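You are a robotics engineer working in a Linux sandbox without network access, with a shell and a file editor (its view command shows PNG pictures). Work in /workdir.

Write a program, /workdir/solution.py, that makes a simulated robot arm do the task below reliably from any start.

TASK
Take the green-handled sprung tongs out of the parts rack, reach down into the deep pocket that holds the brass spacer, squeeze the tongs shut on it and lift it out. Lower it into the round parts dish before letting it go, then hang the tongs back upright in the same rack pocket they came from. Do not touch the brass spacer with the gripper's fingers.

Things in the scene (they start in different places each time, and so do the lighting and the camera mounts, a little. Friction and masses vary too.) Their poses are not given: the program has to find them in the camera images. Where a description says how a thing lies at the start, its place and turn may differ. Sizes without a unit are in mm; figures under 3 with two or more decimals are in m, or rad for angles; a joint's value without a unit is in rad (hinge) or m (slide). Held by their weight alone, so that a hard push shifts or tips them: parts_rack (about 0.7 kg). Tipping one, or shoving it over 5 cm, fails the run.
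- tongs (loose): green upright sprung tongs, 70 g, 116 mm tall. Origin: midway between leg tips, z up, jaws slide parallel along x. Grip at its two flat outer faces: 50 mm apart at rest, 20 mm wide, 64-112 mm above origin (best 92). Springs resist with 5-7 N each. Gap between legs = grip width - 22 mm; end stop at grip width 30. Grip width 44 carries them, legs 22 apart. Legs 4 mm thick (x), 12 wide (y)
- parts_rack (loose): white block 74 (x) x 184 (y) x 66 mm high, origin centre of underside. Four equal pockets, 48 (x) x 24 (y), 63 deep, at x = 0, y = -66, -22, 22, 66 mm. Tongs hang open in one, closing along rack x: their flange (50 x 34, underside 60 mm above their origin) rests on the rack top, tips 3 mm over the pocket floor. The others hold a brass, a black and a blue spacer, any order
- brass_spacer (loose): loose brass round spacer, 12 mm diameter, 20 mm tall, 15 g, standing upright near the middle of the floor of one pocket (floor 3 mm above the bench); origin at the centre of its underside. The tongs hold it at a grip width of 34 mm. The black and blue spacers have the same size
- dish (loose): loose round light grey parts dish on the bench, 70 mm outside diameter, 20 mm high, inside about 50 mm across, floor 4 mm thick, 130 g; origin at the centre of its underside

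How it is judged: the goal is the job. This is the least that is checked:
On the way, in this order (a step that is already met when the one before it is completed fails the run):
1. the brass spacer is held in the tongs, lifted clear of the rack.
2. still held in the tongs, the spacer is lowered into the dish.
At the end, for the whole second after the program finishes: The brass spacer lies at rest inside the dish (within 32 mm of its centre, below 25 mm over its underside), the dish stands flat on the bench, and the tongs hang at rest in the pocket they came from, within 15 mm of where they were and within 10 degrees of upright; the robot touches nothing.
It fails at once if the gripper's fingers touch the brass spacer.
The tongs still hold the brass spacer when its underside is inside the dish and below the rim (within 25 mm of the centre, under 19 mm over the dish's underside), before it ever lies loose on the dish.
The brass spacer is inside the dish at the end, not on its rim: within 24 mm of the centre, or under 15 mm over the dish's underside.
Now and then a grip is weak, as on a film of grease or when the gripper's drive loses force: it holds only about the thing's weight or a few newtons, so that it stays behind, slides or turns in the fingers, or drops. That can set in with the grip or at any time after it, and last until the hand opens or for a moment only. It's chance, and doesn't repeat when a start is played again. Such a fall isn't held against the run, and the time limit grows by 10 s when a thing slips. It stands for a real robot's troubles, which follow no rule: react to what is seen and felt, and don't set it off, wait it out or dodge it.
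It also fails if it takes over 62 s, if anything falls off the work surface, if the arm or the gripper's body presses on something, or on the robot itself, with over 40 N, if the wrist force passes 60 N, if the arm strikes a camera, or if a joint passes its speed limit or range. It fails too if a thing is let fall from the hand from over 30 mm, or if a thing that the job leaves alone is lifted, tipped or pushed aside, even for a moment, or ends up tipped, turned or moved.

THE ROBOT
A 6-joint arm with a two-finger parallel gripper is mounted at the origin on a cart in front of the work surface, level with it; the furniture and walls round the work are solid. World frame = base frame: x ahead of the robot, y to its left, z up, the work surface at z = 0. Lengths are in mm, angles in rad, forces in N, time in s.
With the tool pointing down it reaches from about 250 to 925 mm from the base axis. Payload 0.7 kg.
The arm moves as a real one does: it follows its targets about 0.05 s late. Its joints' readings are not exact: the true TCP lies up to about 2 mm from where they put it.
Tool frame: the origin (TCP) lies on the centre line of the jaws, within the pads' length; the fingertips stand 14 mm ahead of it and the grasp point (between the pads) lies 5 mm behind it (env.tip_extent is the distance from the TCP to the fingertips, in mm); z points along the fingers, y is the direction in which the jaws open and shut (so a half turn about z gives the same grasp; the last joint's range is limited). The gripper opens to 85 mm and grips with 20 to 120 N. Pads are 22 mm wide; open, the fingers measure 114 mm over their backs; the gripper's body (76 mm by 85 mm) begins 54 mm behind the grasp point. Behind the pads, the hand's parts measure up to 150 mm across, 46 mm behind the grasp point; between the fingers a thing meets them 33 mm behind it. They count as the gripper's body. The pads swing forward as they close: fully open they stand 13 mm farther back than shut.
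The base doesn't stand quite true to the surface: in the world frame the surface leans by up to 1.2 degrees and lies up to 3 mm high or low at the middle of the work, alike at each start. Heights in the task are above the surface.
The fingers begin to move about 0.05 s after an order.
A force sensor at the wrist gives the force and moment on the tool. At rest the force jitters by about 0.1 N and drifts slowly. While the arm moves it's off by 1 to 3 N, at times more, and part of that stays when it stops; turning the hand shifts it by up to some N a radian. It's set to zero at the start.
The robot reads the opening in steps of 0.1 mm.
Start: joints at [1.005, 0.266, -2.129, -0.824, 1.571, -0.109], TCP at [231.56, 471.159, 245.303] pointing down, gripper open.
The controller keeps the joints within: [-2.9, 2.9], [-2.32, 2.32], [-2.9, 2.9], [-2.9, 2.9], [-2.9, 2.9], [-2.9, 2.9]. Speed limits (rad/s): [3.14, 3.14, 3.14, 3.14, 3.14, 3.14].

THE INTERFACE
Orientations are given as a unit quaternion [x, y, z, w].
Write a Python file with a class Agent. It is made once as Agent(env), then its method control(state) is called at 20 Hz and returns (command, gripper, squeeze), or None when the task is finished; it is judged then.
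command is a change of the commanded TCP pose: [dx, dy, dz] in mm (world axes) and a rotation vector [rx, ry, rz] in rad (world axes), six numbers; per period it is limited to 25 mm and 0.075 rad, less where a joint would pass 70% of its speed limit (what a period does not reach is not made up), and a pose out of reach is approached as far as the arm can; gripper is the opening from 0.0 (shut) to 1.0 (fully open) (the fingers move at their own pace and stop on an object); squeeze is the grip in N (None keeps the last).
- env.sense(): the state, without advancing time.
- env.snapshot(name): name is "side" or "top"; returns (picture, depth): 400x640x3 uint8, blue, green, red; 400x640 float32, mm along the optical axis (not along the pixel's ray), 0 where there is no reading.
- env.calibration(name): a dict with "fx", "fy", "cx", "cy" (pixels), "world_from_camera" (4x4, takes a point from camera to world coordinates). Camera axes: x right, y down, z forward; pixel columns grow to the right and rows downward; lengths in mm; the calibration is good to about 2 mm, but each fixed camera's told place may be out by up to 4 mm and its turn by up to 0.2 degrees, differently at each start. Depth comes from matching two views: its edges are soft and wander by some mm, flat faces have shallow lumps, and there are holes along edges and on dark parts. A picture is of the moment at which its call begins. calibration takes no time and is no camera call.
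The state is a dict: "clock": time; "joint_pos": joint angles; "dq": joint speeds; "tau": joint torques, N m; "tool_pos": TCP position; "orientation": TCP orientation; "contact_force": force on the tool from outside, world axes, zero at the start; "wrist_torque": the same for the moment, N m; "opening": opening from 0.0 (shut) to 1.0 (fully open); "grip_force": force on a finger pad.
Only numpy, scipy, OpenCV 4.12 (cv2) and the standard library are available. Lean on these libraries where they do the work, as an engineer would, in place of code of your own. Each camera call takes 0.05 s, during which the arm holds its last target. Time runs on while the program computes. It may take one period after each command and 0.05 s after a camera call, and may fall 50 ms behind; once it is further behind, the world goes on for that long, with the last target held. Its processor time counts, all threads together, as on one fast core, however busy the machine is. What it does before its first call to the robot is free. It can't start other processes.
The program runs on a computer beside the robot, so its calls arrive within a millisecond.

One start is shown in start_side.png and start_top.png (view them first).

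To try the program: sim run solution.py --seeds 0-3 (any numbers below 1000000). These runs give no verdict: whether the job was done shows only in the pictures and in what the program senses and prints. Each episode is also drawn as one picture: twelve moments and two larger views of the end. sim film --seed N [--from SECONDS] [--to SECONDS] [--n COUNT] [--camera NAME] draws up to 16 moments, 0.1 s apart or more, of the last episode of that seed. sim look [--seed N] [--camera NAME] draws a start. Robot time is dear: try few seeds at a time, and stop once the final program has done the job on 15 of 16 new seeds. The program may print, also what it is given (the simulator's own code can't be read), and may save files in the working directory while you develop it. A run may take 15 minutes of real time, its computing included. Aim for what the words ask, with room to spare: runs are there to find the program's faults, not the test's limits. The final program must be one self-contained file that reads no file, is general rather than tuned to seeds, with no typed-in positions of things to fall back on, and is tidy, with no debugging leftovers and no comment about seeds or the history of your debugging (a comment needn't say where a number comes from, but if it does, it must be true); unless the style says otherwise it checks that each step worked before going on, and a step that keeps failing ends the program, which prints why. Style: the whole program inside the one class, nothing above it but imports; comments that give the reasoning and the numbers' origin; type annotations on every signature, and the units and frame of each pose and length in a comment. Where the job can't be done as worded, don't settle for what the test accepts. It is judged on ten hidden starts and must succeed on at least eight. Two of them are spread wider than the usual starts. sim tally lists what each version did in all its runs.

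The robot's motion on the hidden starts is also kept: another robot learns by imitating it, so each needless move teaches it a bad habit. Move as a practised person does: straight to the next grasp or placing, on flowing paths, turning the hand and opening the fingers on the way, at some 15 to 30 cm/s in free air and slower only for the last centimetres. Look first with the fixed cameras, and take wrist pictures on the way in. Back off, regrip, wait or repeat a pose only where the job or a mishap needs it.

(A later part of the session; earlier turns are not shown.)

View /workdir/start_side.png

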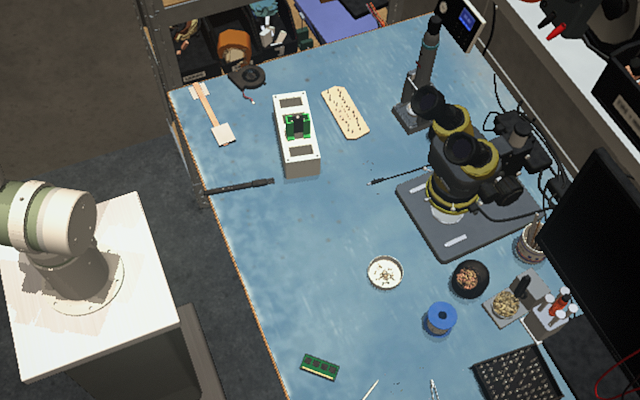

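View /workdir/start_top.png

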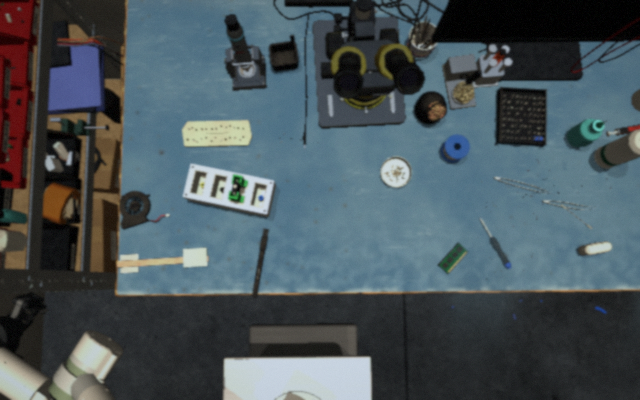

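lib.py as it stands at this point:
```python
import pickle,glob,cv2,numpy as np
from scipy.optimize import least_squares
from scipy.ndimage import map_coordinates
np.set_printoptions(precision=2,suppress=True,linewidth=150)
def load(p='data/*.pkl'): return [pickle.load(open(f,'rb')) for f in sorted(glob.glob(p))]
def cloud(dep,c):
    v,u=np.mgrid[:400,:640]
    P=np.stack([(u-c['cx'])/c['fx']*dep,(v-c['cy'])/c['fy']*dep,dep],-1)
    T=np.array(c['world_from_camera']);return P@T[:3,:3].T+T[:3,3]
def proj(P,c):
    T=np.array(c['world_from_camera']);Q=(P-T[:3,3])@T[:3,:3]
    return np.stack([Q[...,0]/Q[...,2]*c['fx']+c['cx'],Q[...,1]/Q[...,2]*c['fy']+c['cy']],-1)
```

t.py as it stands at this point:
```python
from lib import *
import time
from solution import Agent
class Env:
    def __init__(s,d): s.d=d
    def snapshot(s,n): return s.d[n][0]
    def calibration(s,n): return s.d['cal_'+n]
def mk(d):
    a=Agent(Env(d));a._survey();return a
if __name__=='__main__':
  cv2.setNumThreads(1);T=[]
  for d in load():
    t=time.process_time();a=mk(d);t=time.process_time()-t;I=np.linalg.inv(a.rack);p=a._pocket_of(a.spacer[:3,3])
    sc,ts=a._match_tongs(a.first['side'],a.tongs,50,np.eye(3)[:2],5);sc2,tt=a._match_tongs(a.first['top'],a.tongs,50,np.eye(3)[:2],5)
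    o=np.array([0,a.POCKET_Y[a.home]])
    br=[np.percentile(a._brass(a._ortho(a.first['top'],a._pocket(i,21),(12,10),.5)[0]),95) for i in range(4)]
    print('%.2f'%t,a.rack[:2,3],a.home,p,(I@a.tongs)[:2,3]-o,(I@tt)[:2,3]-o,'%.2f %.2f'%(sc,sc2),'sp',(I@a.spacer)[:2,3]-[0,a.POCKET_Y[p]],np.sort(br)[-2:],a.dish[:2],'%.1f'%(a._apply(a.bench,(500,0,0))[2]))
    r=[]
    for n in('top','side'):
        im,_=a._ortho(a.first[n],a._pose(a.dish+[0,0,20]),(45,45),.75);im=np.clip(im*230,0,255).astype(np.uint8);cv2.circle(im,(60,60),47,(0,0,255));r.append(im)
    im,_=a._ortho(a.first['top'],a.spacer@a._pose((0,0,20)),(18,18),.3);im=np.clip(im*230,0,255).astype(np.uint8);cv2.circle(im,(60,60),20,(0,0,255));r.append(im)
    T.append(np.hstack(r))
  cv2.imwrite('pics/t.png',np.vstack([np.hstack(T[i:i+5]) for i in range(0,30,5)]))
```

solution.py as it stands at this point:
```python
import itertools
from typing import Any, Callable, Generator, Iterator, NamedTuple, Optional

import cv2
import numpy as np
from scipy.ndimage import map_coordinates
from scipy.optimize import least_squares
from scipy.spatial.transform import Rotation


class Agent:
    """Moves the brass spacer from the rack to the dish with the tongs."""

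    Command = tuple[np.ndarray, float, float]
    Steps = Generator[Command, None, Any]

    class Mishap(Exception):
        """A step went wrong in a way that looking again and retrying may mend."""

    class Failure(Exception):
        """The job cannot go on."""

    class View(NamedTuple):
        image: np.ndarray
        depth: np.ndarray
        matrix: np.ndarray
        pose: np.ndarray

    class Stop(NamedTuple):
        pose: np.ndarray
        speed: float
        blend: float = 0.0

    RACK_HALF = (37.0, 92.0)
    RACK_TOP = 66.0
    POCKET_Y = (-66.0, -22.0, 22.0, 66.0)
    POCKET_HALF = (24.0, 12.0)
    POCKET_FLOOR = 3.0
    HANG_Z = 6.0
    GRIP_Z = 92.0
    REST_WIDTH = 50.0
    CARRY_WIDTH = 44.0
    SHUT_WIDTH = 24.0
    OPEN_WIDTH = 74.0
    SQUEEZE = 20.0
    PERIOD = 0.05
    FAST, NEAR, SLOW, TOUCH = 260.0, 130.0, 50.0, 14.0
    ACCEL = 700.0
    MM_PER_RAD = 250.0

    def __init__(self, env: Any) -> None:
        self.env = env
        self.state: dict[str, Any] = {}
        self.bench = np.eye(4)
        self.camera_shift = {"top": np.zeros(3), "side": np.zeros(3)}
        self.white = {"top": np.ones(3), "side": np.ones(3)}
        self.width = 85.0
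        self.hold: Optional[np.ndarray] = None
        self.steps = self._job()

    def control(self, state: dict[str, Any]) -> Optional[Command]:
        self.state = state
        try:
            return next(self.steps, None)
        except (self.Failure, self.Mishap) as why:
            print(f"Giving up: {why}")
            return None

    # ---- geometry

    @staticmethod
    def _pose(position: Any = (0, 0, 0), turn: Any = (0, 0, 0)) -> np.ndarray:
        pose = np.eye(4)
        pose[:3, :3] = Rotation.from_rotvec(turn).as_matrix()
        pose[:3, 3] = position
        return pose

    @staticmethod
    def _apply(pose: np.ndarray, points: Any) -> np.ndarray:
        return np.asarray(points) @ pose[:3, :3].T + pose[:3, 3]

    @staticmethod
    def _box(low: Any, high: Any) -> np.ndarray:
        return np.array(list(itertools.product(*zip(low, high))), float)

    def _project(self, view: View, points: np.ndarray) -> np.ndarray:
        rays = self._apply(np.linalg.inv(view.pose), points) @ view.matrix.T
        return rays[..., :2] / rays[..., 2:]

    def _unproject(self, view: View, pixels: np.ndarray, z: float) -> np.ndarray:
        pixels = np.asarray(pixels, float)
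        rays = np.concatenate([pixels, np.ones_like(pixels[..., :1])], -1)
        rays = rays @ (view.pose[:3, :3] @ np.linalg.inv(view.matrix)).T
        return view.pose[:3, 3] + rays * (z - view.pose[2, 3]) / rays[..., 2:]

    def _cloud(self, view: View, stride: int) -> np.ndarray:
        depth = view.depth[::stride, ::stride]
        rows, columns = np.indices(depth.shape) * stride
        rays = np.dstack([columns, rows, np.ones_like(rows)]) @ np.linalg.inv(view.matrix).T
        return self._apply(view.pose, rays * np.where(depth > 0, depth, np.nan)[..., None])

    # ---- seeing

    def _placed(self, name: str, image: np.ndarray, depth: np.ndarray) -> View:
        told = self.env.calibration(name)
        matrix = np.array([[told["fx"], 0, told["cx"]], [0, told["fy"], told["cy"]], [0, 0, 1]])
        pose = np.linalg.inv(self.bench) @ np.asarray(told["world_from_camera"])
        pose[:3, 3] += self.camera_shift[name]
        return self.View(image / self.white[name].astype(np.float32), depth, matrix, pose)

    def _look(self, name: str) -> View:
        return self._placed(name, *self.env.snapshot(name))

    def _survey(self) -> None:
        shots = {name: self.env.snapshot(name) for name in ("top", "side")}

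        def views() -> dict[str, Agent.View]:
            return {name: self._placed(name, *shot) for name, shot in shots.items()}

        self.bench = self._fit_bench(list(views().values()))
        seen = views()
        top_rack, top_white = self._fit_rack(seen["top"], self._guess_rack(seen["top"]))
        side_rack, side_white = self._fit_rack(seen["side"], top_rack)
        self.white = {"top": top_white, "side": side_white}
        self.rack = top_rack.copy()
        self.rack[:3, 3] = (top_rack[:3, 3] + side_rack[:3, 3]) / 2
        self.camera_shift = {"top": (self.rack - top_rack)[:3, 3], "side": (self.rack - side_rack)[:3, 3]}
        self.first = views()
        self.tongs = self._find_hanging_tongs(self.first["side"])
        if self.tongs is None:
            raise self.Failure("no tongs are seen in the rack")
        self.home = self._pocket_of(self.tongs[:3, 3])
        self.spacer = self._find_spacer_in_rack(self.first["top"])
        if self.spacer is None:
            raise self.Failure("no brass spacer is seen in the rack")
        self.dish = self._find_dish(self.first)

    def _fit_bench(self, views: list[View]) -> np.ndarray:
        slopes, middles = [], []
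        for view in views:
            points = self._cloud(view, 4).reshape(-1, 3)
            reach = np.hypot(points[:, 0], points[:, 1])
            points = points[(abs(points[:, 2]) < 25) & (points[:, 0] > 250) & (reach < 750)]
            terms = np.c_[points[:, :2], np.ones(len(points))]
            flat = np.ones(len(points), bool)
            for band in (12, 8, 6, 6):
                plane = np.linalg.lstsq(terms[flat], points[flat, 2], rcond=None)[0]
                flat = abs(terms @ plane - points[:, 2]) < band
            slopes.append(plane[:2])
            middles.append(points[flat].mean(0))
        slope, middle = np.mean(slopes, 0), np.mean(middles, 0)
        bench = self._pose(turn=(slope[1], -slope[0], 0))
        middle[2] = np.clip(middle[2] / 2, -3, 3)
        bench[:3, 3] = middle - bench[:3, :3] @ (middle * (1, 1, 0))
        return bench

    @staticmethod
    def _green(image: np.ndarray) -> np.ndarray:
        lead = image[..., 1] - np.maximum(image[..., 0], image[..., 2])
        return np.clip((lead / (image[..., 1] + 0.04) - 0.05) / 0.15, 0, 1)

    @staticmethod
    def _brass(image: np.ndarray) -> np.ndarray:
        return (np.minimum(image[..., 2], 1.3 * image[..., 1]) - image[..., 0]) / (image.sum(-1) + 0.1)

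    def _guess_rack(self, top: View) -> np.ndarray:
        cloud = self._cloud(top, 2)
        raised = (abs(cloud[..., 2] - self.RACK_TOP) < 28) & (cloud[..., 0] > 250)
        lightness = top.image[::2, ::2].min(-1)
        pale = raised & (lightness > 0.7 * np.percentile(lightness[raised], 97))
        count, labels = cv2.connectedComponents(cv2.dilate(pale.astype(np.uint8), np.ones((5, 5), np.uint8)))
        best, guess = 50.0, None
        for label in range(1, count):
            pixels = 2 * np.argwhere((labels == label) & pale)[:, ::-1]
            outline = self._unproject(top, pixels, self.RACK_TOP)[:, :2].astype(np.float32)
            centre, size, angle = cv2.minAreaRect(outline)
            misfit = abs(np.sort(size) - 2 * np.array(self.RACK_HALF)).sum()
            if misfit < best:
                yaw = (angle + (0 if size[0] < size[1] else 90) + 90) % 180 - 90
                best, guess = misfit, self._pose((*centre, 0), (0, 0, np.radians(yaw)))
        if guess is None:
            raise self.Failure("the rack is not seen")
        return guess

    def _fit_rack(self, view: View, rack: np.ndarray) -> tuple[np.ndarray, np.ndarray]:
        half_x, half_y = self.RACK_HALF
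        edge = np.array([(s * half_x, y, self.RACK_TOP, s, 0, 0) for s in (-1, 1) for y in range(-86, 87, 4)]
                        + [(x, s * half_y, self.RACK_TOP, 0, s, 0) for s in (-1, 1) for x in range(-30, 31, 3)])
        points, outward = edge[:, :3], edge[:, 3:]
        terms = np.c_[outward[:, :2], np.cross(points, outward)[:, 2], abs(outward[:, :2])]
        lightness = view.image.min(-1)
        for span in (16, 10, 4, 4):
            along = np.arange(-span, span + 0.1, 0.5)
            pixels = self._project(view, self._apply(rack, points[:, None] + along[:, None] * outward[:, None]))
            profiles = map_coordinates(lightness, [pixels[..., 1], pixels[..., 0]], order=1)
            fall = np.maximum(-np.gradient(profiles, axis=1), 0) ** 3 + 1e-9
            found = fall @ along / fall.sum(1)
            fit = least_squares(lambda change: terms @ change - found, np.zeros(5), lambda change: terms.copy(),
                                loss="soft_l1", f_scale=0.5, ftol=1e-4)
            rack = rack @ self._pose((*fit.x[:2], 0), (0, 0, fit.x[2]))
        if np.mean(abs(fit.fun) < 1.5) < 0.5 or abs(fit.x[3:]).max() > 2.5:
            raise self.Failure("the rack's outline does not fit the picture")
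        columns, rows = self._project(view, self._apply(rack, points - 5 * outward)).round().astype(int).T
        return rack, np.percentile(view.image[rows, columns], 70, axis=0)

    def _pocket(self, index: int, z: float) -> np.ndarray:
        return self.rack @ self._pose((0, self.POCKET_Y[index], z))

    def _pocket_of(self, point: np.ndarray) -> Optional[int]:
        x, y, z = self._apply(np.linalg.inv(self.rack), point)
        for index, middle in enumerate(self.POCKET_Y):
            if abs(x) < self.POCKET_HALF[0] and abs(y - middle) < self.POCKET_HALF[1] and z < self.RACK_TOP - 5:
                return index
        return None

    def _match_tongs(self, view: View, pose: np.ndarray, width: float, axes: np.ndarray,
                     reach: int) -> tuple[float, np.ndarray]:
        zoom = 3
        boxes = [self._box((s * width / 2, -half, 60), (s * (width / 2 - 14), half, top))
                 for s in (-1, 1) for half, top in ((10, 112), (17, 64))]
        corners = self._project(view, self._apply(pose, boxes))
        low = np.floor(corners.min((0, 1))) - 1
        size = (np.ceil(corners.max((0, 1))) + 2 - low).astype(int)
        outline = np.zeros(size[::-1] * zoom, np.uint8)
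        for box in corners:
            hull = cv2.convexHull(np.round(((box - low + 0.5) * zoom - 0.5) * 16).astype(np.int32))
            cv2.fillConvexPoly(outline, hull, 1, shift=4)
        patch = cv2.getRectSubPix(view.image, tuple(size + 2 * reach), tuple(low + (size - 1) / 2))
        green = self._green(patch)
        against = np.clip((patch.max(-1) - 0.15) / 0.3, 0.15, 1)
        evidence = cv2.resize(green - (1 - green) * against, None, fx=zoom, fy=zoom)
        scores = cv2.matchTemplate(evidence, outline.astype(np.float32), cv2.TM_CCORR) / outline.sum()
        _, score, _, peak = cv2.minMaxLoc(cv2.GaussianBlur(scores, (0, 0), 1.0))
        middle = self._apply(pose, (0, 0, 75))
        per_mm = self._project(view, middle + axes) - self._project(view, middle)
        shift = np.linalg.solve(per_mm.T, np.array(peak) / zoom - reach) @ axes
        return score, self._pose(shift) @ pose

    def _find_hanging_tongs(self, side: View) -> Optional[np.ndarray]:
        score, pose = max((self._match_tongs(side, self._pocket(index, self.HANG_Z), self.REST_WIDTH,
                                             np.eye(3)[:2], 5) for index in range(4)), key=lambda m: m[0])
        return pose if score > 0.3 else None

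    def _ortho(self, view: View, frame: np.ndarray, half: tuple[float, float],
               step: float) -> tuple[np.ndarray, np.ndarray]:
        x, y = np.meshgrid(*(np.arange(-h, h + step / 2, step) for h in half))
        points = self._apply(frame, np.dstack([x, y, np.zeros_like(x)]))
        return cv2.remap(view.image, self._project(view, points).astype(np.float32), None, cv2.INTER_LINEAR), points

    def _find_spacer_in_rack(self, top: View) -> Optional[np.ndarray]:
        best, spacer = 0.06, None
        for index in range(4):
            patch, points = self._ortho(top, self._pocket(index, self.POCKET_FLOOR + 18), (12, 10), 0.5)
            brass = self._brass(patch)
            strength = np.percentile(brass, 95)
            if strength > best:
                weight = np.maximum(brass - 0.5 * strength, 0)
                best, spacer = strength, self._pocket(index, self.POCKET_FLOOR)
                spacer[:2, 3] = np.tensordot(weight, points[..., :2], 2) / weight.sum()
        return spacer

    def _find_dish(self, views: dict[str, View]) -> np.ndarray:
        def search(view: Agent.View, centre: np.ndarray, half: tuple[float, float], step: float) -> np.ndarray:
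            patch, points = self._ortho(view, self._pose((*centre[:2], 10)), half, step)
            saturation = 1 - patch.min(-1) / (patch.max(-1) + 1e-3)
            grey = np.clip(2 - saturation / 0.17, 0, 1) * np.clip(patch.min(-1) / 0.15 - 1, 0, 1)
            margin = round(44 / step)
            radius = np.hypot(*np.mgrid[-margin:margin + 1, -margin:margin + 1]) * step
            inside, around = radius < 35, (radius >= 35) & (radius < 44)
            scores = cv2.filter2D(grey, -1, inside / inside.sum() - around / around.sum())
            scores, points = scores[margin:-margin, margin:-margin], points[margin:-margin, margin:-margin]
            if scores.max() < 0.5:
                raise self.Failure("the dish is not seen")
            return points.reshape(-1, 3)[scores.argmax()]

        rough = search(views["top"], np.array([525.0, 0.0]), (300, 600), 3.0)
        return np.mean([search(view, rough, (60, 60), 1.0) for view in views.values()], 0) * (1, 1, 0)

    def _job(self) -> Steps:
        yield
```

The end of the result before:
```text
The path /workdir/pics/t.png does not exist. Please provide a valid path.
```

```bash
cd /workdir; python3 - <<'E'
from lib import *
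D=load();cv2.imwrite('pics/t.png',np.vstack([np.hstack([cv2.resize(D[i]['top'][0][0][80:300,120:480],None,fx=2,fy=2) for i in r]) for r in((24,25),(7,16))]))
E
```

View /workdir/pics/t.png

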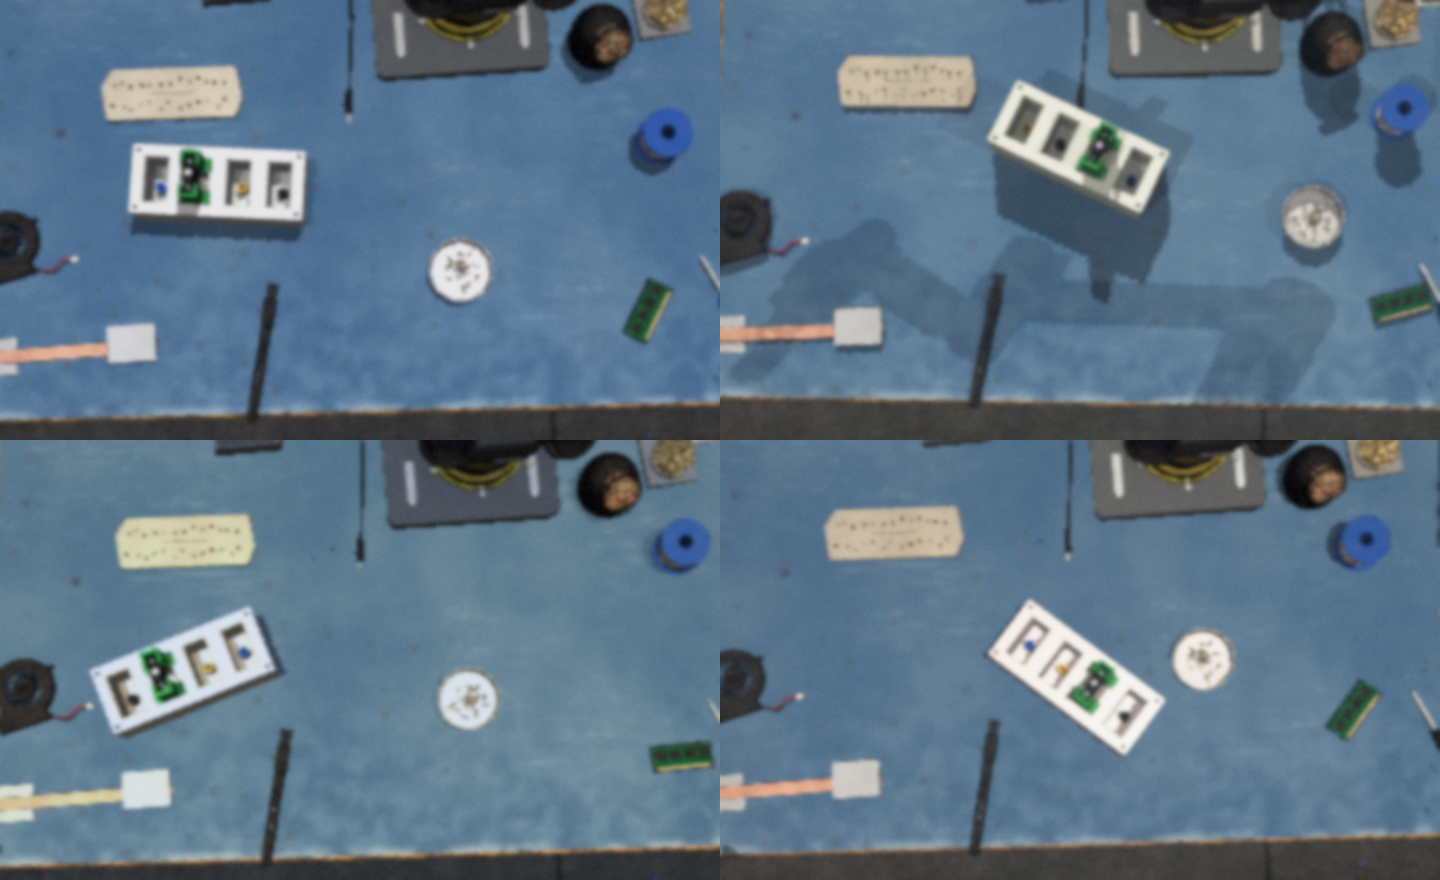

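```bash
cd /workdir; python3 - <<'E'
s=open('solution.py').read()
a=s.index('    def _guess_rack');b=s.index('    def _fit_rack')
s=s[:a]+'''    def _guess_rack(self, top: View) -> np.ndarray:
        step = 4.0
        patch, points = self._ortho(top, self._pose((*self.WORK_MIDDLE, self.RACK_TOP)), self.WORK_HALF, step)
        heights = cv2.remap(self._cloud(top, 2)[..., 2].astype(np.float32),
                            self._project(top, points).astype(np.float32) / 2, None, cv2.INTER_NEAREST)
        raised = cv2.dilate((abs(heights - self.RACK_TOP) < 25).astype(np.uint8), np.ones((5, 5), np.uint8))
        pale = patch.min(-1) * raised
        pale = np.clip(pale / np.percentile(pale[raised > 0], 95), 0, 1)
        y, x = np.mgrid[-28:29, -28:29] * step
        best, guess = 0.25, None
        for yaw in np.radians(np.arange(-90, 90, 5)):
            outside = np.maximum(abs(x * np.cos(yaw) + y * np.sin(yaw)) - self.RACK_HALF[0],
                                 abs(y * np.cos(yaw) - x * np.sin(yaw)) - self.RACK_HALF[1])
            rim, around = abs(outside + 6) < 6, abs(outside - 6) < 6
            scores = cv2.filter2D(pale, -1, rim / rim.sum() - around / around.sum(), borderType=cv2.BORDER_CONSTANT)
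            if scores.max() > best:
                best, guess = scores.max(), self._pose(points.reshape(-1, 3)[scores.argmax()] * (1, 1, 0), (0, 0, yaw))
        if guess is None:
            raise self.Failure("the rack is not seen")
        return guess

'''+s[b:]
s=s.replace("    PERIOD =","    WORK_MIDDLE = (525.0, 0.0)\n    WORK_HALF = (300.0, 552.0)\n    PERIOD =")
s=s.replace('np.array([525.0, 0.0]), (300, 600)','np.array(self.WORK_MIDDLE), self.WORK_HALF')
s=s.replace("radius < 35, (radius >= 35) & (radius < 44)","(radius > 24) & (radius < 35), (radius >= 35) & (radius < 44)")
s=s.replace("            if scores.max() < 0.5:","            print('%.2f'%scores.max(),end=' ')\n            if scores.max() < 0.5:")
s=s.replace("        return guess\n","        print('%.2f'%best,end=' ')\n        return guess\n")
open('solution.py','w').write(s)
E
OMP_NUM_THREADS=1 python3 t.py
```

View /workdir/pics/t.png

```text
0.60 0.82 0.82 0.74 0.20 [505.11 159.11] 1 0 [1.11 0.23] [0.42 0.38] 0.65 0.58 sp [-0.48  0.88] [0.02 0.22] [ 456.  -174.5] -2.0
0.66 0.77 0.77 0.69 0.20 [492.53  93.35] 1 2 [-1.46 -1.13] [-1.38 -0.42] 0.68 0.59 sp [-0.85 -1.19] [0.03 0.19] [ 488. -121.] 1.2
0.59 0.83 0.83 0.75 0.18 [533.57 109.67] 1 2 [-1.05  1.31] [-1.   0.6] 0.68 0.63 sp [-1.7  -0.52] [0.02 0.18] [ 505.5 -215. ] 0.1
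0.63 0.81 0.81 0.68 0.18 [523.04  96.95] 0 2 [-0.66 -0.54] [-0.36  0.1 ] 0.59 0.64 sp [-0.82 -0.42] [0.01 0.21] [ 482. -207.] -3.1
0.53 0.59 0.59 0.61 0.18 [502.36  64.69] 3 1 [2.18 1.75] [1.5  1.47] 0.79 0.60 sp [-2.7  -2.76] [0.06 0.18] [ 599. -277.] -2.0
0.69 0.72 0.72 0.64 0.19 [542.96  40.47] 0 2 [1.61 0.16] [ 0.89 -0.54] 0.62 0.63 sp [ 0.49 -0.8 ] [0.05 0.18] [ 473.5 -128. ] -3.2
0.57 0.83 0.84 0.74 0.19 [493.55  83.32] 2 1 [-1.04  0.99] [-1.73  1.2 ] 0.64 0.55 sp [-2.31  0.85] [0.02 0.15] [494.  -96.5] 1.6
0.57 0.41 
Traceback (most recent call last):
  File "/workdir/t.py", line 13, in <module>
    t=time.process_time();a=mk(d);t=time.process_time()-t;I=np.linalg.inv(a.rack);p=a._pocket_of(a.spacer[:3,3])
                            ~~^^^
  File "/workdir/t.py", line 9, in mk
    a=Agent(Env(d));a._survey();return a
                    ~~~~~~~~~^^
  File "/workdir/solution.py", line 138, in _survey
    self.dish = self._find_dish(self.first)
                ~~~~~~~~~~~~~~~^^^^^^^^^^^^
  File "/workdir/solution.py", line 282, in _find_dish
    rough = search(views["top"], np.array(self.WORK_MIDDLE), self.WORK_HALF, 3.0)
  File "/workdir/solution.py", line 279, in search
    raise self.Failure("the dish is not seen")
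solution.Agent.Failure: the dish is not seen
```

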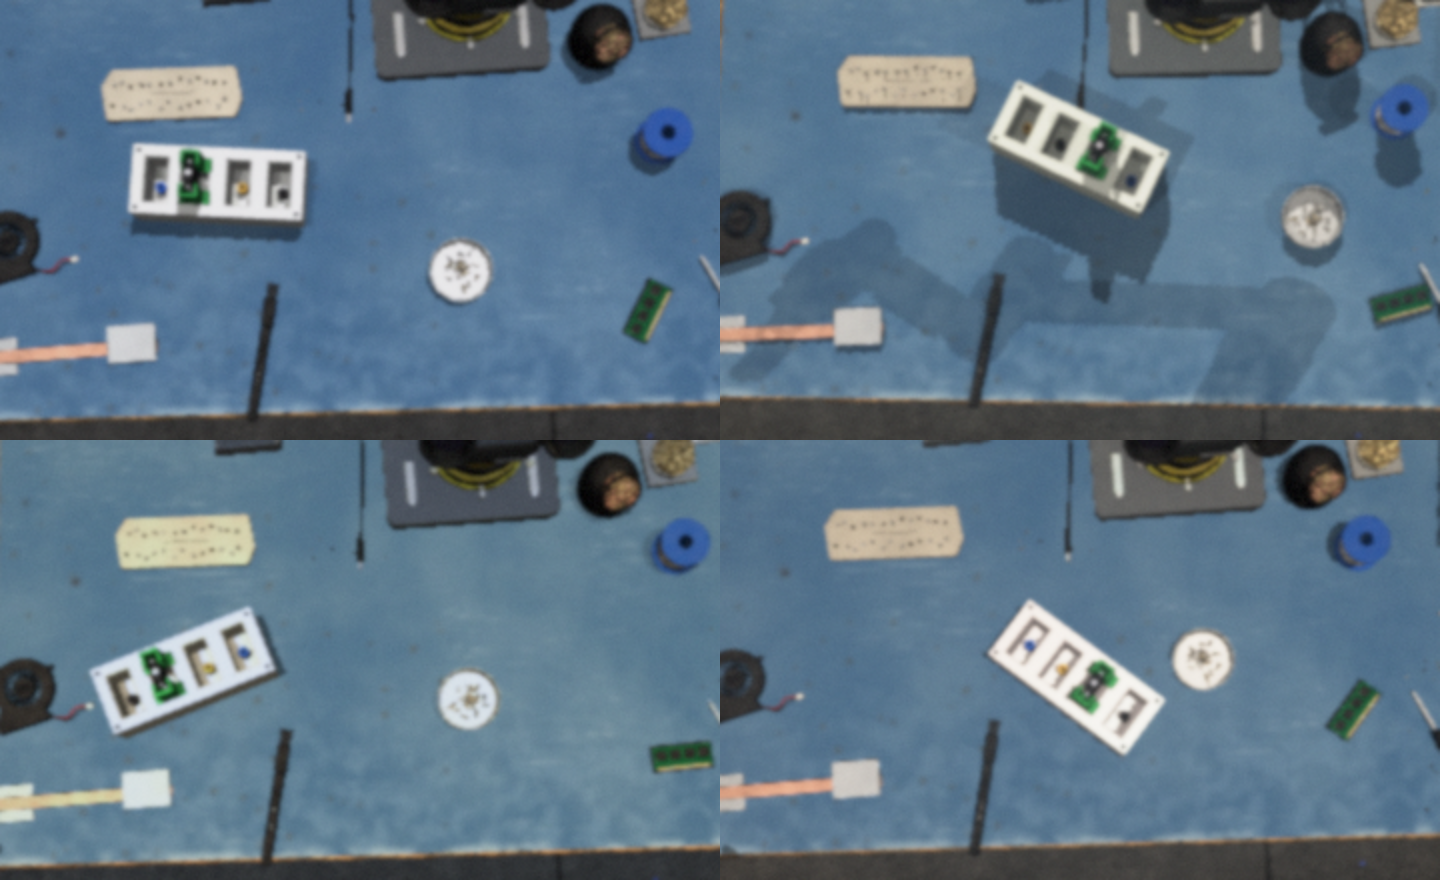

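```bash
cd /workdir; python3 - <<'E'
s=open('solution.py').read()
a=s.index('            saturation = 1');b=s.index('            margin = round(44')
s=s[:a]+'''            blue = (patch[..., 0] - patch[..., 2]) / (patch[..., 0] + patch[..., 2] + 0.01)
            grey = np.clip(1.75 - 2.5 * blue / np.percentile(blue, 70), 0, 1) * np.clip(patch.min(-1) / 0.15 - 1, 0, 1)
'''+s[b:]
s=s.replace("            if scores.max() < 0.5:","            if step>2: print('(%.2f)'%scores[np.linalg.norm(points-points.reshape(-1,3)[scores.argmax()],axis=-1)>40].max(),end=' ')\n            if scores.max() < 0.5:")
open('solution.py','w').write(s)
E
OMP_NUM_THREADS=1 python3 t.py
```

View /workdir/pics/t.png

```text
0.60 0.86 (0.58) 0.87 0.78 0.20 [505.11 159.11] 1 0 [1.11 0.23] [0.42 0.38] 0.65 0.58 sp [-0.48  0.88] [0.02 0.22] [ 456.5 -174. ] -2.0
0.66 0.83 (0.59) 0.84 0.75 0.19 [492.53  93.35] 1 2 [-1.46 -1.13] [-1.38 -0.42] 0.68 0.59 sp [-0.85 -1.19] [0.03 0.19] [ 487.5 -121.5] 1.2
0.59 0.85 (0.57) 0.87 0.79 0.20 [533.57 109.67] 1 2 [-1.05  1.31] [-1.   0.6] 0.68 0.63 sp [-1.7  -0.52] [0.02 0.18] [ 505.5 -215. ] 0.1
0.63 0.84 (0.59) 0.86 0.77 0.20 [523.04  96.95] 0 2 [-0.66 -0.54] [-0.36  0.1 ] 0.59 0.64 sp [-0.82 -0.42] [0.01 0.21] [ 482.5 -206. ] -3.1
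0.53 0.83 (0.62) 0.83 0.78 0.18 [502.36  64.69] 3 1 [2.18 1.75] [1.5  1.47] 0.79 0.60 sp [-2.7  -2.76] [0.06 0.18] [ 600. -276.] -2.0
0.69 0.85 (0.61) 0.89 0.78 0.17 [542.96  40.47] 0 2 [1.61 0.16] [ 0.89 -0.54] 0.62 0.63 sp [ 0.49 -0.8 ] [0.05 0.18] [ 474.  -129.5] -3.2
0.57 0.87 (0.58) 0.91 0.77 0.18 [493.55  83.32] 2 1 [-1.04  0.99] [-1.73  1.2 ] 0.64 0.55 sp [-2.31  0.85] [0.02 0.15] [494.5 -96. ] 1.6
0.57 0.79 (0.61) 0.82 0.77 0.19 [491.81 169.45] 2 1 [-0.65 -0.65] [-0.65 -0.65] 0.62 0.56 sp [-1.27 -1.24] [0.09 0.23] [ 458.5 -140.5] -0.6
0.62 0.84 (0.59) 0.86 0.77 0.17 [472.67 -23.58] 2 3 [-1.14  1.11] [-1.04  0.4 ] 0.69 0.60 sp [-0.57  1.09] [0.04 0.17] [ 531. -175.] -0.7
0.53 0.83 (0.59) 0.83 0.76 0.19 [501.66 -30.31] 1 2 [ 1.3  -0.27] [ 1.3  -0.27] 0.72 0.67 sp [ 0.04 -2.03] [0.03 0.22] [ 550. -184.] -2.3
0.57 0.85 (0.58) 0.84 0.75 0.19 [515.25 132.67] 3 1 [-1.2 -1.5] [-1.7  -0.64] 0.69 0.69 sp [-0.12  0.48] [0.01 0.18] [ 562.  -310.5] -3.2
0.64 0.82 (0.60) 0.83 0.78 0.19 [503.76  20.76] 2 0 [-0.21 -0.83] [-0.09 -1.53] 0.69 0.61 sp [0.48 0.12] [0.03 0.23] [ 576.  -234.5] 0.0
0.61 0.84 (0.61) 0.86 0.76 0.19 [520.61  -4.48] 3 2 [1.92 1.2 ] [1.92 1.2 ] 0.69 0.60 sp [-2.64 -0.2 ] [0.03 0.16] [ 452.5 -184.5] 0.4
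0.63 0.86 (0.59) 0.88 0.81 0.18 [458.63  10.04] 2 0 [-0.61  0.9 ] [-0.38  0.24] 0.74 0.67 sp [-2.29  0.92] [0.01 0.18] [ 428.5 -250.5] 1.7
0.67 0.89 (0.60) 0.90 0.77 0.18 [502.2  117.35] 1 0 [ 0. -0.] [ 0. -0.] 0.68 0.47 sp [-0.74 -1.34] [0.03 0.16] [ 413.5 -103. ] -2.5
0.62 0.83 (0.58) 0.86 0.83 0.20 [505.37 177.9 ] 2 0 [1.57 0.68] [ 1.07 -0.2 ] 0.72 0.60 sp [-1.71 -1.47] [0.03 0.19] [ 386.5 -241.5] -2.0
0.62 0.82 (0.59) 0.85 0.77 0.19 [469.33 -23.93] 1 2 [ 1.47 -0.4 ] [ 1.47 -0.4 ] 0.51 0.52 sp [ 0.61 -1.14] [0.03 0.19] [ 492.  -165.5] 0.5
0.57 0.83 (0.59) 0.84 0.82 0.19 [514.86 122.32] 2 3 [-0.62  0.97] [-0.62  0.97] 0.78 0.48 sp [-1.74  2.73] [0.01 0.16] [ 483.5 -279. ] -3.4
0.61 0.87 (0.62) 0.91 0.80 0.19 [525.93  21.5 ] 3 0 [-1.83  1.11] [-1.13  1.04] 0.64 0.61 sp [-0.96  0.39] [0.03 0.18] [434. -84.] -2.0
0.61 0.83 (0.58) 0.85 0.81 0.19 [533.    33.62] 0 1 [-1.05  1.19] [-1.76  1.09] 0.70 0.53 sp [-3.1  1.3] [0.02 0.17] [ 501. -287.] -1.4
0.58 0.85 (0.60) 0.86 0.72 0.18 [540.66 135.14] 0 3 [ 2.33 -0.04] [1.57 0.64] 0.72 0.66 sp [0.84 2.48] [0.02 0.22] [ 580.5 -135.5] -1.6
0.69 0.84 (0.59) 0.85 0.77 0.18 [479.59  63.41] 0 2 [-0.43  0.96] [-0.33  0.25] 0.71 0.51 sp [ 0.66 -1.29] [0.01 0.17] [ 527. -121.] 0.0
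0.67 0.87 (0.59) 0.88 0.77 0.18 [445.29 -32.69] 2 0 [0. 0.] [ 0.29 -0.65] 0.73 0.61 sp [ 1.13 -0.03] [0.01 0.17] [ 563. -184.] -2.7
0.62 0.87 (0.59) 0.89 0.83 0.18 [507.55 135.76] 2 0 [-2.18  1.03] [-1.6  -0.29] 0.77 0.65 sp [-1.58 -1.2 ] [0.02 0.15] [ 406. -148.] -3.4
0.61 0.86 (0.58) 0.87 0.80 0.18 [533.79 122.59] 2 1 [-0.04  1.96] [-0.01  1.26] 0.65 0.49 sp [ 0.8  -0.59] [0.01 0.22] [ 439.5 -136.5] -0.1
0.58 0.85 (0.60) 0.87 0.79 0.18 [563.88 -18.14] 1 3 [ 1.34 -0.9 ] [ 1.65 -1.54] 0.78 0.55 sp [ 0.51 -1.59] [0.01 0.12] [ 498.5 -282.5] 1.0
0.63 0.85 (0.62) 0.86 0.78 0.17 [492.73  84.76] 2 1 [-0.71  0.04] [-0.48 -0.61] 0.75 0.68 sp [0.84 0.95] [0.02 0.17] [ 564.5 -176.5] -1.6
0.62 0.82 (0.60) 0.85 0.81 0.18 [450.09 -35.08] 0 1 [1.4  1.42] [0.97 0.51] 0.75 0.74 sp [ 0.68 -2.33] [0.04 0.19] [ 449.  -229.5] -2.7
0.55 0.82 (0.58) 0.83 0.73 0.18 [517.04  -0.15] 2 3 [0. 0.] [-0.69 -0.22] 0.72 0.64 sp [-1.45 -0.97] [0.01 0.16] [ 472.  -175.5] 2.0
0.57 0.82 (0.60) 0.85 0.77 0.18 [471.35 -43.41] 1 0 [ 1.3  -0.86] [ 1.83 -2.19] 0.71 0.72 sp [-0.44  0.8 ] [0.05 0.18] [ 488.5 -205.5] -3.1
```

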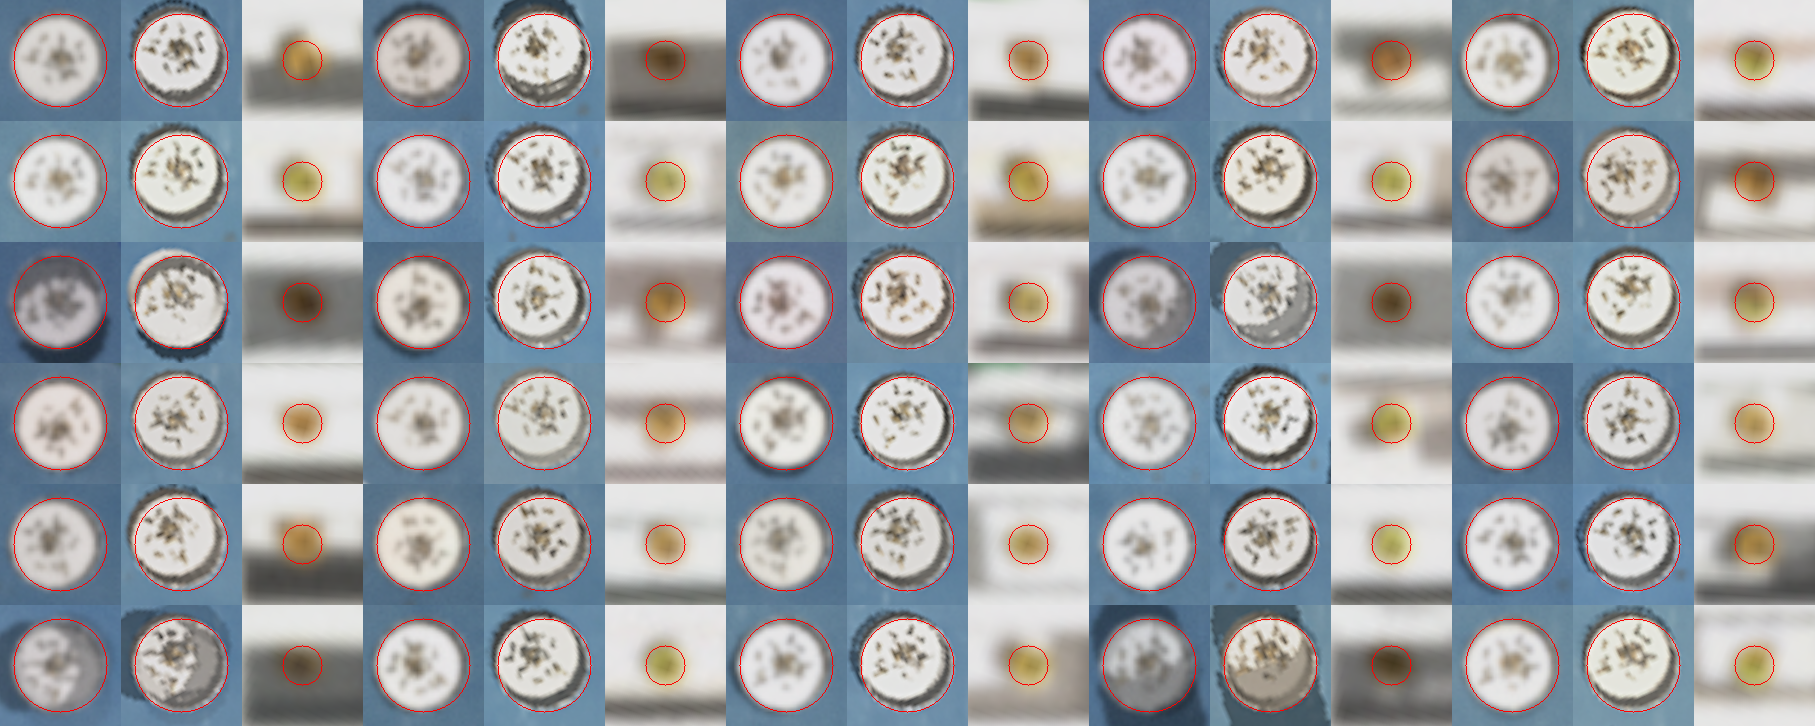

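```bash
cd /workdir; python3 - <<'E'
import re
s=open('solution.py').read()
s=re.sub(r" +(if step>2: )?print\('[^\n]*\n","",s)
s=s.replace('''self.POCKET_FLOOR + 18), (12, 10), 0.5)
            brass = self._brass(patch)
''','''self.POCKET_FLOOR + 15), (20, 10), 0.5)
            brass = cv2.morphologyEx(np.maximum(self._brass(patch), 0), cv2.MORPH_TOPHAT, np.ones((1, 41), np.uint8))
''').replace("np.percentile(brass, 95)","np.percentile(brass, 97)")
s=s.replace("        blend: float = 0.0\n","        blend: float = 0.0\n        check: Optional[Callable[[], None]] = None\n")
s=s.replace("    PERIOD =","    CLEAR_Z = 78.0\n    CRUISE_Z = 98.0\n    DISH_FLOOR = 4.0\n    PERIOD =")
s=s.replace("        self.steps =","        self.loaded = False\n        self.delivered = False\n        self.steps =")
s=s[:s.index("    def _job")]+'''    # ---- moving

    def _tool(self, state: dict[str, Any]) -> np.ndarray:
        turn = Rotation.from_quat(state["orientation"]).as_rotvec()
        return np.linalg.inv(self.bench) @ self._pose(state["tool_pos"], turn)

    def _opening(self) -> float:
        return 85.0 * self.state["opening"]

    def _order(self, target: np.ndarray) -> Command:
        was, new = self.bench @ self.target, self.bench @ target
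        self.target = target
        turn = Rotation.from_matrix(new[:3, :3] @ was[:3, :3].T).as_rotvec()
        return np.r_[new[:3, 3] - was[:3, 3], turn], self.width / 85.0, self.SQUEEZE

    def _plan(self, stops: list[Stop]) -> tuple[np.ndarray, dict[int, Callable[[], None]]]:
        origin = self.target[:3, :3]
        knots = np.array([np.r_[pose[:3, 3], self.MM_PER_RAD * Rotation.from_matrix(pose[:3, :3] @ origin.T).as_rotvec()]
                          for pose in [self.target] + [stop.pose for stop in stops]])
        legs = np.diff(knots, axis=0)
        lengths = np.linalg.norm(legs, axis=1) + 1e-9
        points, limits, marks = [knots[:1]], [[0.0]], []
        for i, stop in enumerate(stops):
            here, corner = points[-1][-1], knots[i + 1]
            room = np.linalg.norm(corner - here)
            blend = min(stop.blend, room, lengths[i + 1]) if i + 1 < len(stops) else 0.0
            entry = corner - blend * legs[i] / lengths[i]
            points.append(np.linspace(here, entry, int(2 * (room - blend)) + 3)[1:])
            limits.append(np.full(len(points[-1]), stop.speed))
            marks.append(sum(map(len, points)) - 1)
            if blend > 0:
                t = np.linspace(0, 1, int(4 * blend) + 3)[1:, None]
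                leave = corner + blend * legs[i + 1] / lengths[i + 1]
                points.append((1 - t) ** 2 * entry + 2 * t * (1 - t) * corner + t ** 2 * leave)
                limits.append(np.full(len(t), max(stop.speed, stops[i + 1].speed)))
        path, speed = np.vstack(points), np.concatenate(limits)
        arc = np.r_[0, np.cumsum(np.linalg.norm(np.diff(path, axis=0), axis=1) + 1e-9)]
        even = np.linspace(0, arc[-1], int(2 * arc[-1]) + 5)
        path, speed = make_interp_spline(arc, path, k=1)(even), np.interp(even, arc, speed)
        step = even[1]
        bend = np.r_[0, np.linalg.norm(np.diff(path, 2, axis=0), axis=1), 0] / step ** 2
        square = np.minimum(speed ** 2, self.ACCEL / (bend + 1e-9))
        square[[0, -1]] = 0
        gain = 2 * self.ACCEL * even
        square = np.minimum(np.minimum.accumulate(square - gain) + gain,
                            np.minimum.accumulate((square + gain)[::-1])[::-1] - gain)
        speed = np.sqrt(np.maximum(square, 0))
        times = np.r_[0, np.cumsum(2 * step / (speed[1:] + speed[:-1] + 1e-9))]
        ticks = np.linspace(0, times[-1], int(times[-1] / self.PERIOD) + 2)[1:]
        samples = make_interp_spline(times, path, k=1)(ticks)
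        poses = np.tile(np.eye(4), (len(ticks), 1, 1))
        poses[:, :3, 3] = samples[:, :3]
        poses[:, :3, :3] = Rotation.from_rotvec(samples[:, 3:] / self.MM_PER_RAD).as_matrix() @ origin
        checks = {min(int(np.searchsorted(ticks, np.interp(arc[mark], even, times))), len(ticks) - 1): stop.check
                  for mark, stop in zip(marks, stops) if stop.check}
        return poses, checks

    def _move(self, stops: list[Stop], touch_down: bool = False) -> Steps:
        poses, checks = self._plan(stops)
        forces = [self.state["contact_force"][2]]
        for tick, pose in enumerate(poses):
            step = (pose - self.target)[:3, 3]
            yield self._order(pose)
            self._feel_grip()
            force = self.state["contact_force"][2]
            rise = force - np.median(forces[-8:])
            if touch_down and step[2] < 0 and -step[2] < 1.2 * self.TOUCH * self.PERIOD and rise > 2.0:
                return True
            if step[2] < 0 and rise > 7.0:
                yield self._order(self._pose((0, 0, 3)) @ self._tool(self.state))
                raise self.Mishap("met something on the way down")
            forces.append(force)
            if tick in checks:
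                checks[tick]()
        return False

    def _set_fingers(self, width: float, rise: float = 0.0) -> Steps:
        self.width = width
        for tick in range(20):
            before = self._opening()
            yield self._order(self._pose((0, 0, rise * (tick == 0))) @ self.target)
            if abs(self._opening() - width) < 1.0 or (tick > 1 and abs(self._opening() - before) < 0.3):
                return

    # ---- holding

    def _hold_now(self) -> np.ndarray:
        swing = 13.0 * (self.CARRY_WIDTH ** 2 - self._opening() ** 2) / 85.0 ** 2
        return self._pose((0, 0, swing)) @ self.hold

    def _with_tips(self, place: np.ndarray, z: float) -> np.ndarray:
        pose = place.copy()
        pose[2, 3] = z
        return pose @ np.linalg.inv(self._hold_now())

    def _tips(self) -> np.ndarray:
        return self.target @ self._hold_now()

    def _jaw_width(self) -> float:
        return float(np.clip(self._opening(), 34.0, self.REST_WIDTH))

    def _feel_grip(self) -> None:
        if self.hold is None:
            return
        if self.state["grip_force"] < 1.0:
            print("NOGRIP", self.state["clock"])

    def _see_hold(self) -> None:
        expected = self._tool(self.env.sense()) @ self._hold_now()
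        side = self._look("side")
        score, seen = self._match_tongs(side, expected, self._jaw_width(), expected[:3, [0, 2]].T, 8)
        print("hold %.2f %.2f" % (self.state["clock"], score), (np.linalg.inv(expected) @ seen)[:3, 3].round(1), "%.1f" % self._opening())

    # ---- the job

    def _take_tongs(self) -> Steps:
        grasps = [self.tongs @ self._pose((0, 0, 86), np.pi * np.array([1, sign, 0]) / np.sqrt(2)) for sign in (1, -1)]
        grasp = max(grasps, key=lambda pose: pose[:3, 1] @ self.target[:3, 1])
        self.width = self.OPEN_WIDTH
        yield from self._move([self.Stop(self._pose((0, 0, 100)) @ grasp, self.FAST, 65),
                               self.Stop(self._pose((0, 0, 15)) @ grasp, self.NEAR), self.Stop(grasp, self.SLOW * 1.5)])
        yield from self._set_fingers(self.CARRY_WIDTH)
        if self.state["grip_force"] < 2.0:
            raise self.Mishap("the fingers closed on nothing")
        tool = self._tool(self.env.sense())
        score, seen = self._match_tongs(self._look("side"), self.tongs, self.CARRY_WIDTH, np.eye(3)[:2], 6)
        shift = (np.linalg.inv(self.tongs) @ seen)[:3, 3]
        print("grip %.2f" % score, shift.round(1))
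        self.hold = np.linalg.inv(tool) @ self.tongs @ self._pose((shift[0], 0, 0))

    def _lift_out(self) -> list[Stop]:
        tips = self._tips()
        return [self.Stop(self._with_tips(tips, self.CLEAR_Z - 6), self.NEAR * 1.2, 0, self._see_hold),
                self.Stop(self._with_tips(tips, self.CRUISE_Z), self.NEAR * 1.2, 22)]

    def _pick_spacer(self) -> Steps:
        depth = self.HANG_Z + 3.0
        yield from self._move(self._lift_out() + [
            self.Stop(self._with_tips(self.spacer, self.CRUISE_Z), self.FAST, 22),
            self.Stop(self._with_tips(self.spacer, 28), self.NEAR),
            self.Stop(self._with_tips(self.spacer, depth), self.SLOW)])
        yield from self._set_fingers(self.SHUT_WIDTH)
        print("squeezed %.2f" % self._opening())
        self.loaded = True
        self.overhang = self._tips()[2, 3] - self.POCKET_FLOOR

    def _deliver(self) -> Steps:
        dish = self._tips()
        dish[:3, 3] = self.dish
        floor = self.DISH_FLOOR + self.overhang
        touched = yield from self._move(self._lift_out() + [
            self.Stop(self._with_tips(dish, self.CRUISE_Z), self.FAST, 60),
            self.Stop(self._with_tips(dish, floor + 25), self.NEAR, 0, self._see_hold),
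            self.Stop(self._with_tips(dish, floor + 4), self.SLOW),
            self.Stop(self._with_tips(dish, floor - 5), self.TOUCH)], touch_down=True)
        print("dish", touched, "%.1f" % (self._tips()[2, 3] - floor), "%.1f" % self._opening())
        self.loaded, self.delivered = False, True
        yield from self._set_fingers(self.CARRY_WIDTH)

    def _hang_tongs(self) -> Steps:
        pocket = self._pocket(self.home, 0)
        touched = yield from self._move([
            self.Stop(self._with_tips(self._tips(), self.CRUISE_Z + 5), self.FAST, 60),
            self.Stop(self._with_tips(pocket, self.CRUISE_Z + 5), self.FAST, 25),
            self.Stop(self._with_tips(pocket, self.CLEAR_Z), self.NEAR, 0, self._see_hold),
            self.Stop(self._with_tips(pocket, self.HANG_Z + 15), self.NEAR),
            self.Stop(self._with_tips(pocket, self.HANG_Z + 3), self.SLOW),
            self.Stop(self._with_tips(pocket, self.HANG_Z - 5), self.TOUCH)], touch_down=True)
        print("hang", touched, "%.1f" % (self._tips()[2, 3] - self.HANG_Z))
        self.hold = None
        yield from self._set_fingers(self.OPEN_WIDTH)
        yield from self._move([self.Stop(self._pose((0, 0, 65)) @ self.target, self.NEAR * 1.2)])

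    def _job(self) -> Steps:
        self._survey()
        self.target = self._tool(self.state)
        yield from self._take_tongs()
        yield from self._pick_spacer()
        yield from self._deliver()
        yield from self._hang_tongs()
        print("end", (np.linalg.inv(self.tongs) @ self._find_hanging_tongs(self._look("side")))[:3, 3].round(1))
'''
s=s.replace("from scipy.ndimage","from scipy.interpolate import make_interp_spline\nfrom scipy.ndimage")
open('solution.py','w').write(s)
E
cat > wrap.txt <<'E'

import pickle as _pk, time as _tm
_Base=Agent
class _Env:
    def __init__(s,e): s.e=e; s.snaps=[]
    def sense(s): return s.e.sense()
    def calibration(s,n): return s.e.calibration(n)
    def snapshot(s,n):
        st=s.e.sense(); r=s.e.snapshot(n); s.snaps.append((n,st,r)); return r
class Agent(_Base):
    def __init__(s,env):
        super().__init__(_Env(env)); s.log=[]; s.mem={}
    def hook(s,st,r): return r
    def control(s,st):
        try: r=super().control(st)
        except Exception:
            import traceback; print(traceback.format_exc()); r=None
        if r is not None: r=s.hook(st,r)
        s.log.append(dict(st,w=s.width,target=getattr(s,'target',None),hold=s.hold,loaded=s.loaded))
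        if r is None:
            s.env.snapshot('side'); s.env.snapshot('top')
            cal={n:s.env.calibration(n) for n in('top','side')}
            k=TAG+'%04d'%(int(cal['top']['world_from_camera'][0][3]*1000)%10000); print('log',k)
            _pk.dump(dict(log=s.log,snaps=s.env.snaps,cal=cal),open('log/%s.pkl'%k,'wb'))
        return r
E
cat > dev.sh <<'E'
#!/bin/bash
# dev.sh TAG SEEDS [hook file]
(cat solution.py wrap.txt; [ -n "$3" ] && cat $3; echo "TAG='$1'") > dev.py
sim run dev.py --seeds $2 | grep -v -e '^  printed' | sed 's/peaks (.*limit)://'
E
chmod +x dev.sh
cat > h_empty.txt <<'E'
    def _hang_tongs(s):
        yield from s._move([s.Stop(s._pose((0,0,40))@s.target,100)])
        yield from s._set_fingers(s.SHUT_WIDTH)
        for i in range(3):
            print('empty',s._opening(),s.state['grip_force']); yield s._order(s.target)
        yield from s._set_fingers(s.CARRY_WIDTH)
        yield from super()._hang_tongs()
E
./dev.sh a 4-5 h_empty.txt
```

```text
seed 4: ran (15.05 s, 0.15 s of it while the program computed)
   {'wrist_N': 11.12, 'joint_speed': 0.24}
    grip 0.47 [-1.6 -0.2  0. ]
    hold 4.40 0.44 [ 0.8 -0.  -1.7] 44.1
    squeezed 31.52
    hold 6.80 0.43 [ 0.   0.  -1.1] 31.5
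    hold 8.25 0.43 [-0.  0.  0.] 31.5
    dish True -1.3 31.5
    empty 29.53899297423888 24.54042613506317
    empty 29.53899297423888 24.54083740711212
    empty 29.53899297423888 24.540544152259827
    hold 11.55 0.44 [ 0.8  0.  -1.6] 44.0
    hang True -2.0
    end [-0.6  0.3  0. ]
    log a7513
seed 5: ran (16.16 s, 0.16 s of it while the program computed)
   {'wrist_N': 9.72, 'joint_speed': 0.19}
    grip 0.80 [-0.7 -0.9  0. ]
    hold 3.81 0.84 [-0.   0.  -1.1] 44.1
    squeezed 31.52
    hold 6.26 0.74 [ 0.6  0.  -1.1] 31.5
    hold 8.26 0.55 [ 1.6  0.  -2.9] 31.5
    dish True -2.0 31.5
    empty 29.53899297423888 24.673442244529724
    empty 29.53899297423888 24.67382937669754
    empty 29.53899297423888 24.673976004123688
    hold 12.66 0.82 [-0.   0.  -1.1] 44.0
    hang True -2.0
    end [-1.5 -1.8  0. ]
    log a1436
seed 4 drawn, picture: /workdir/pics/film_34_4.png
seed 5 drawn, picture: /workdir/pics/film_34_5.png
2 run
```

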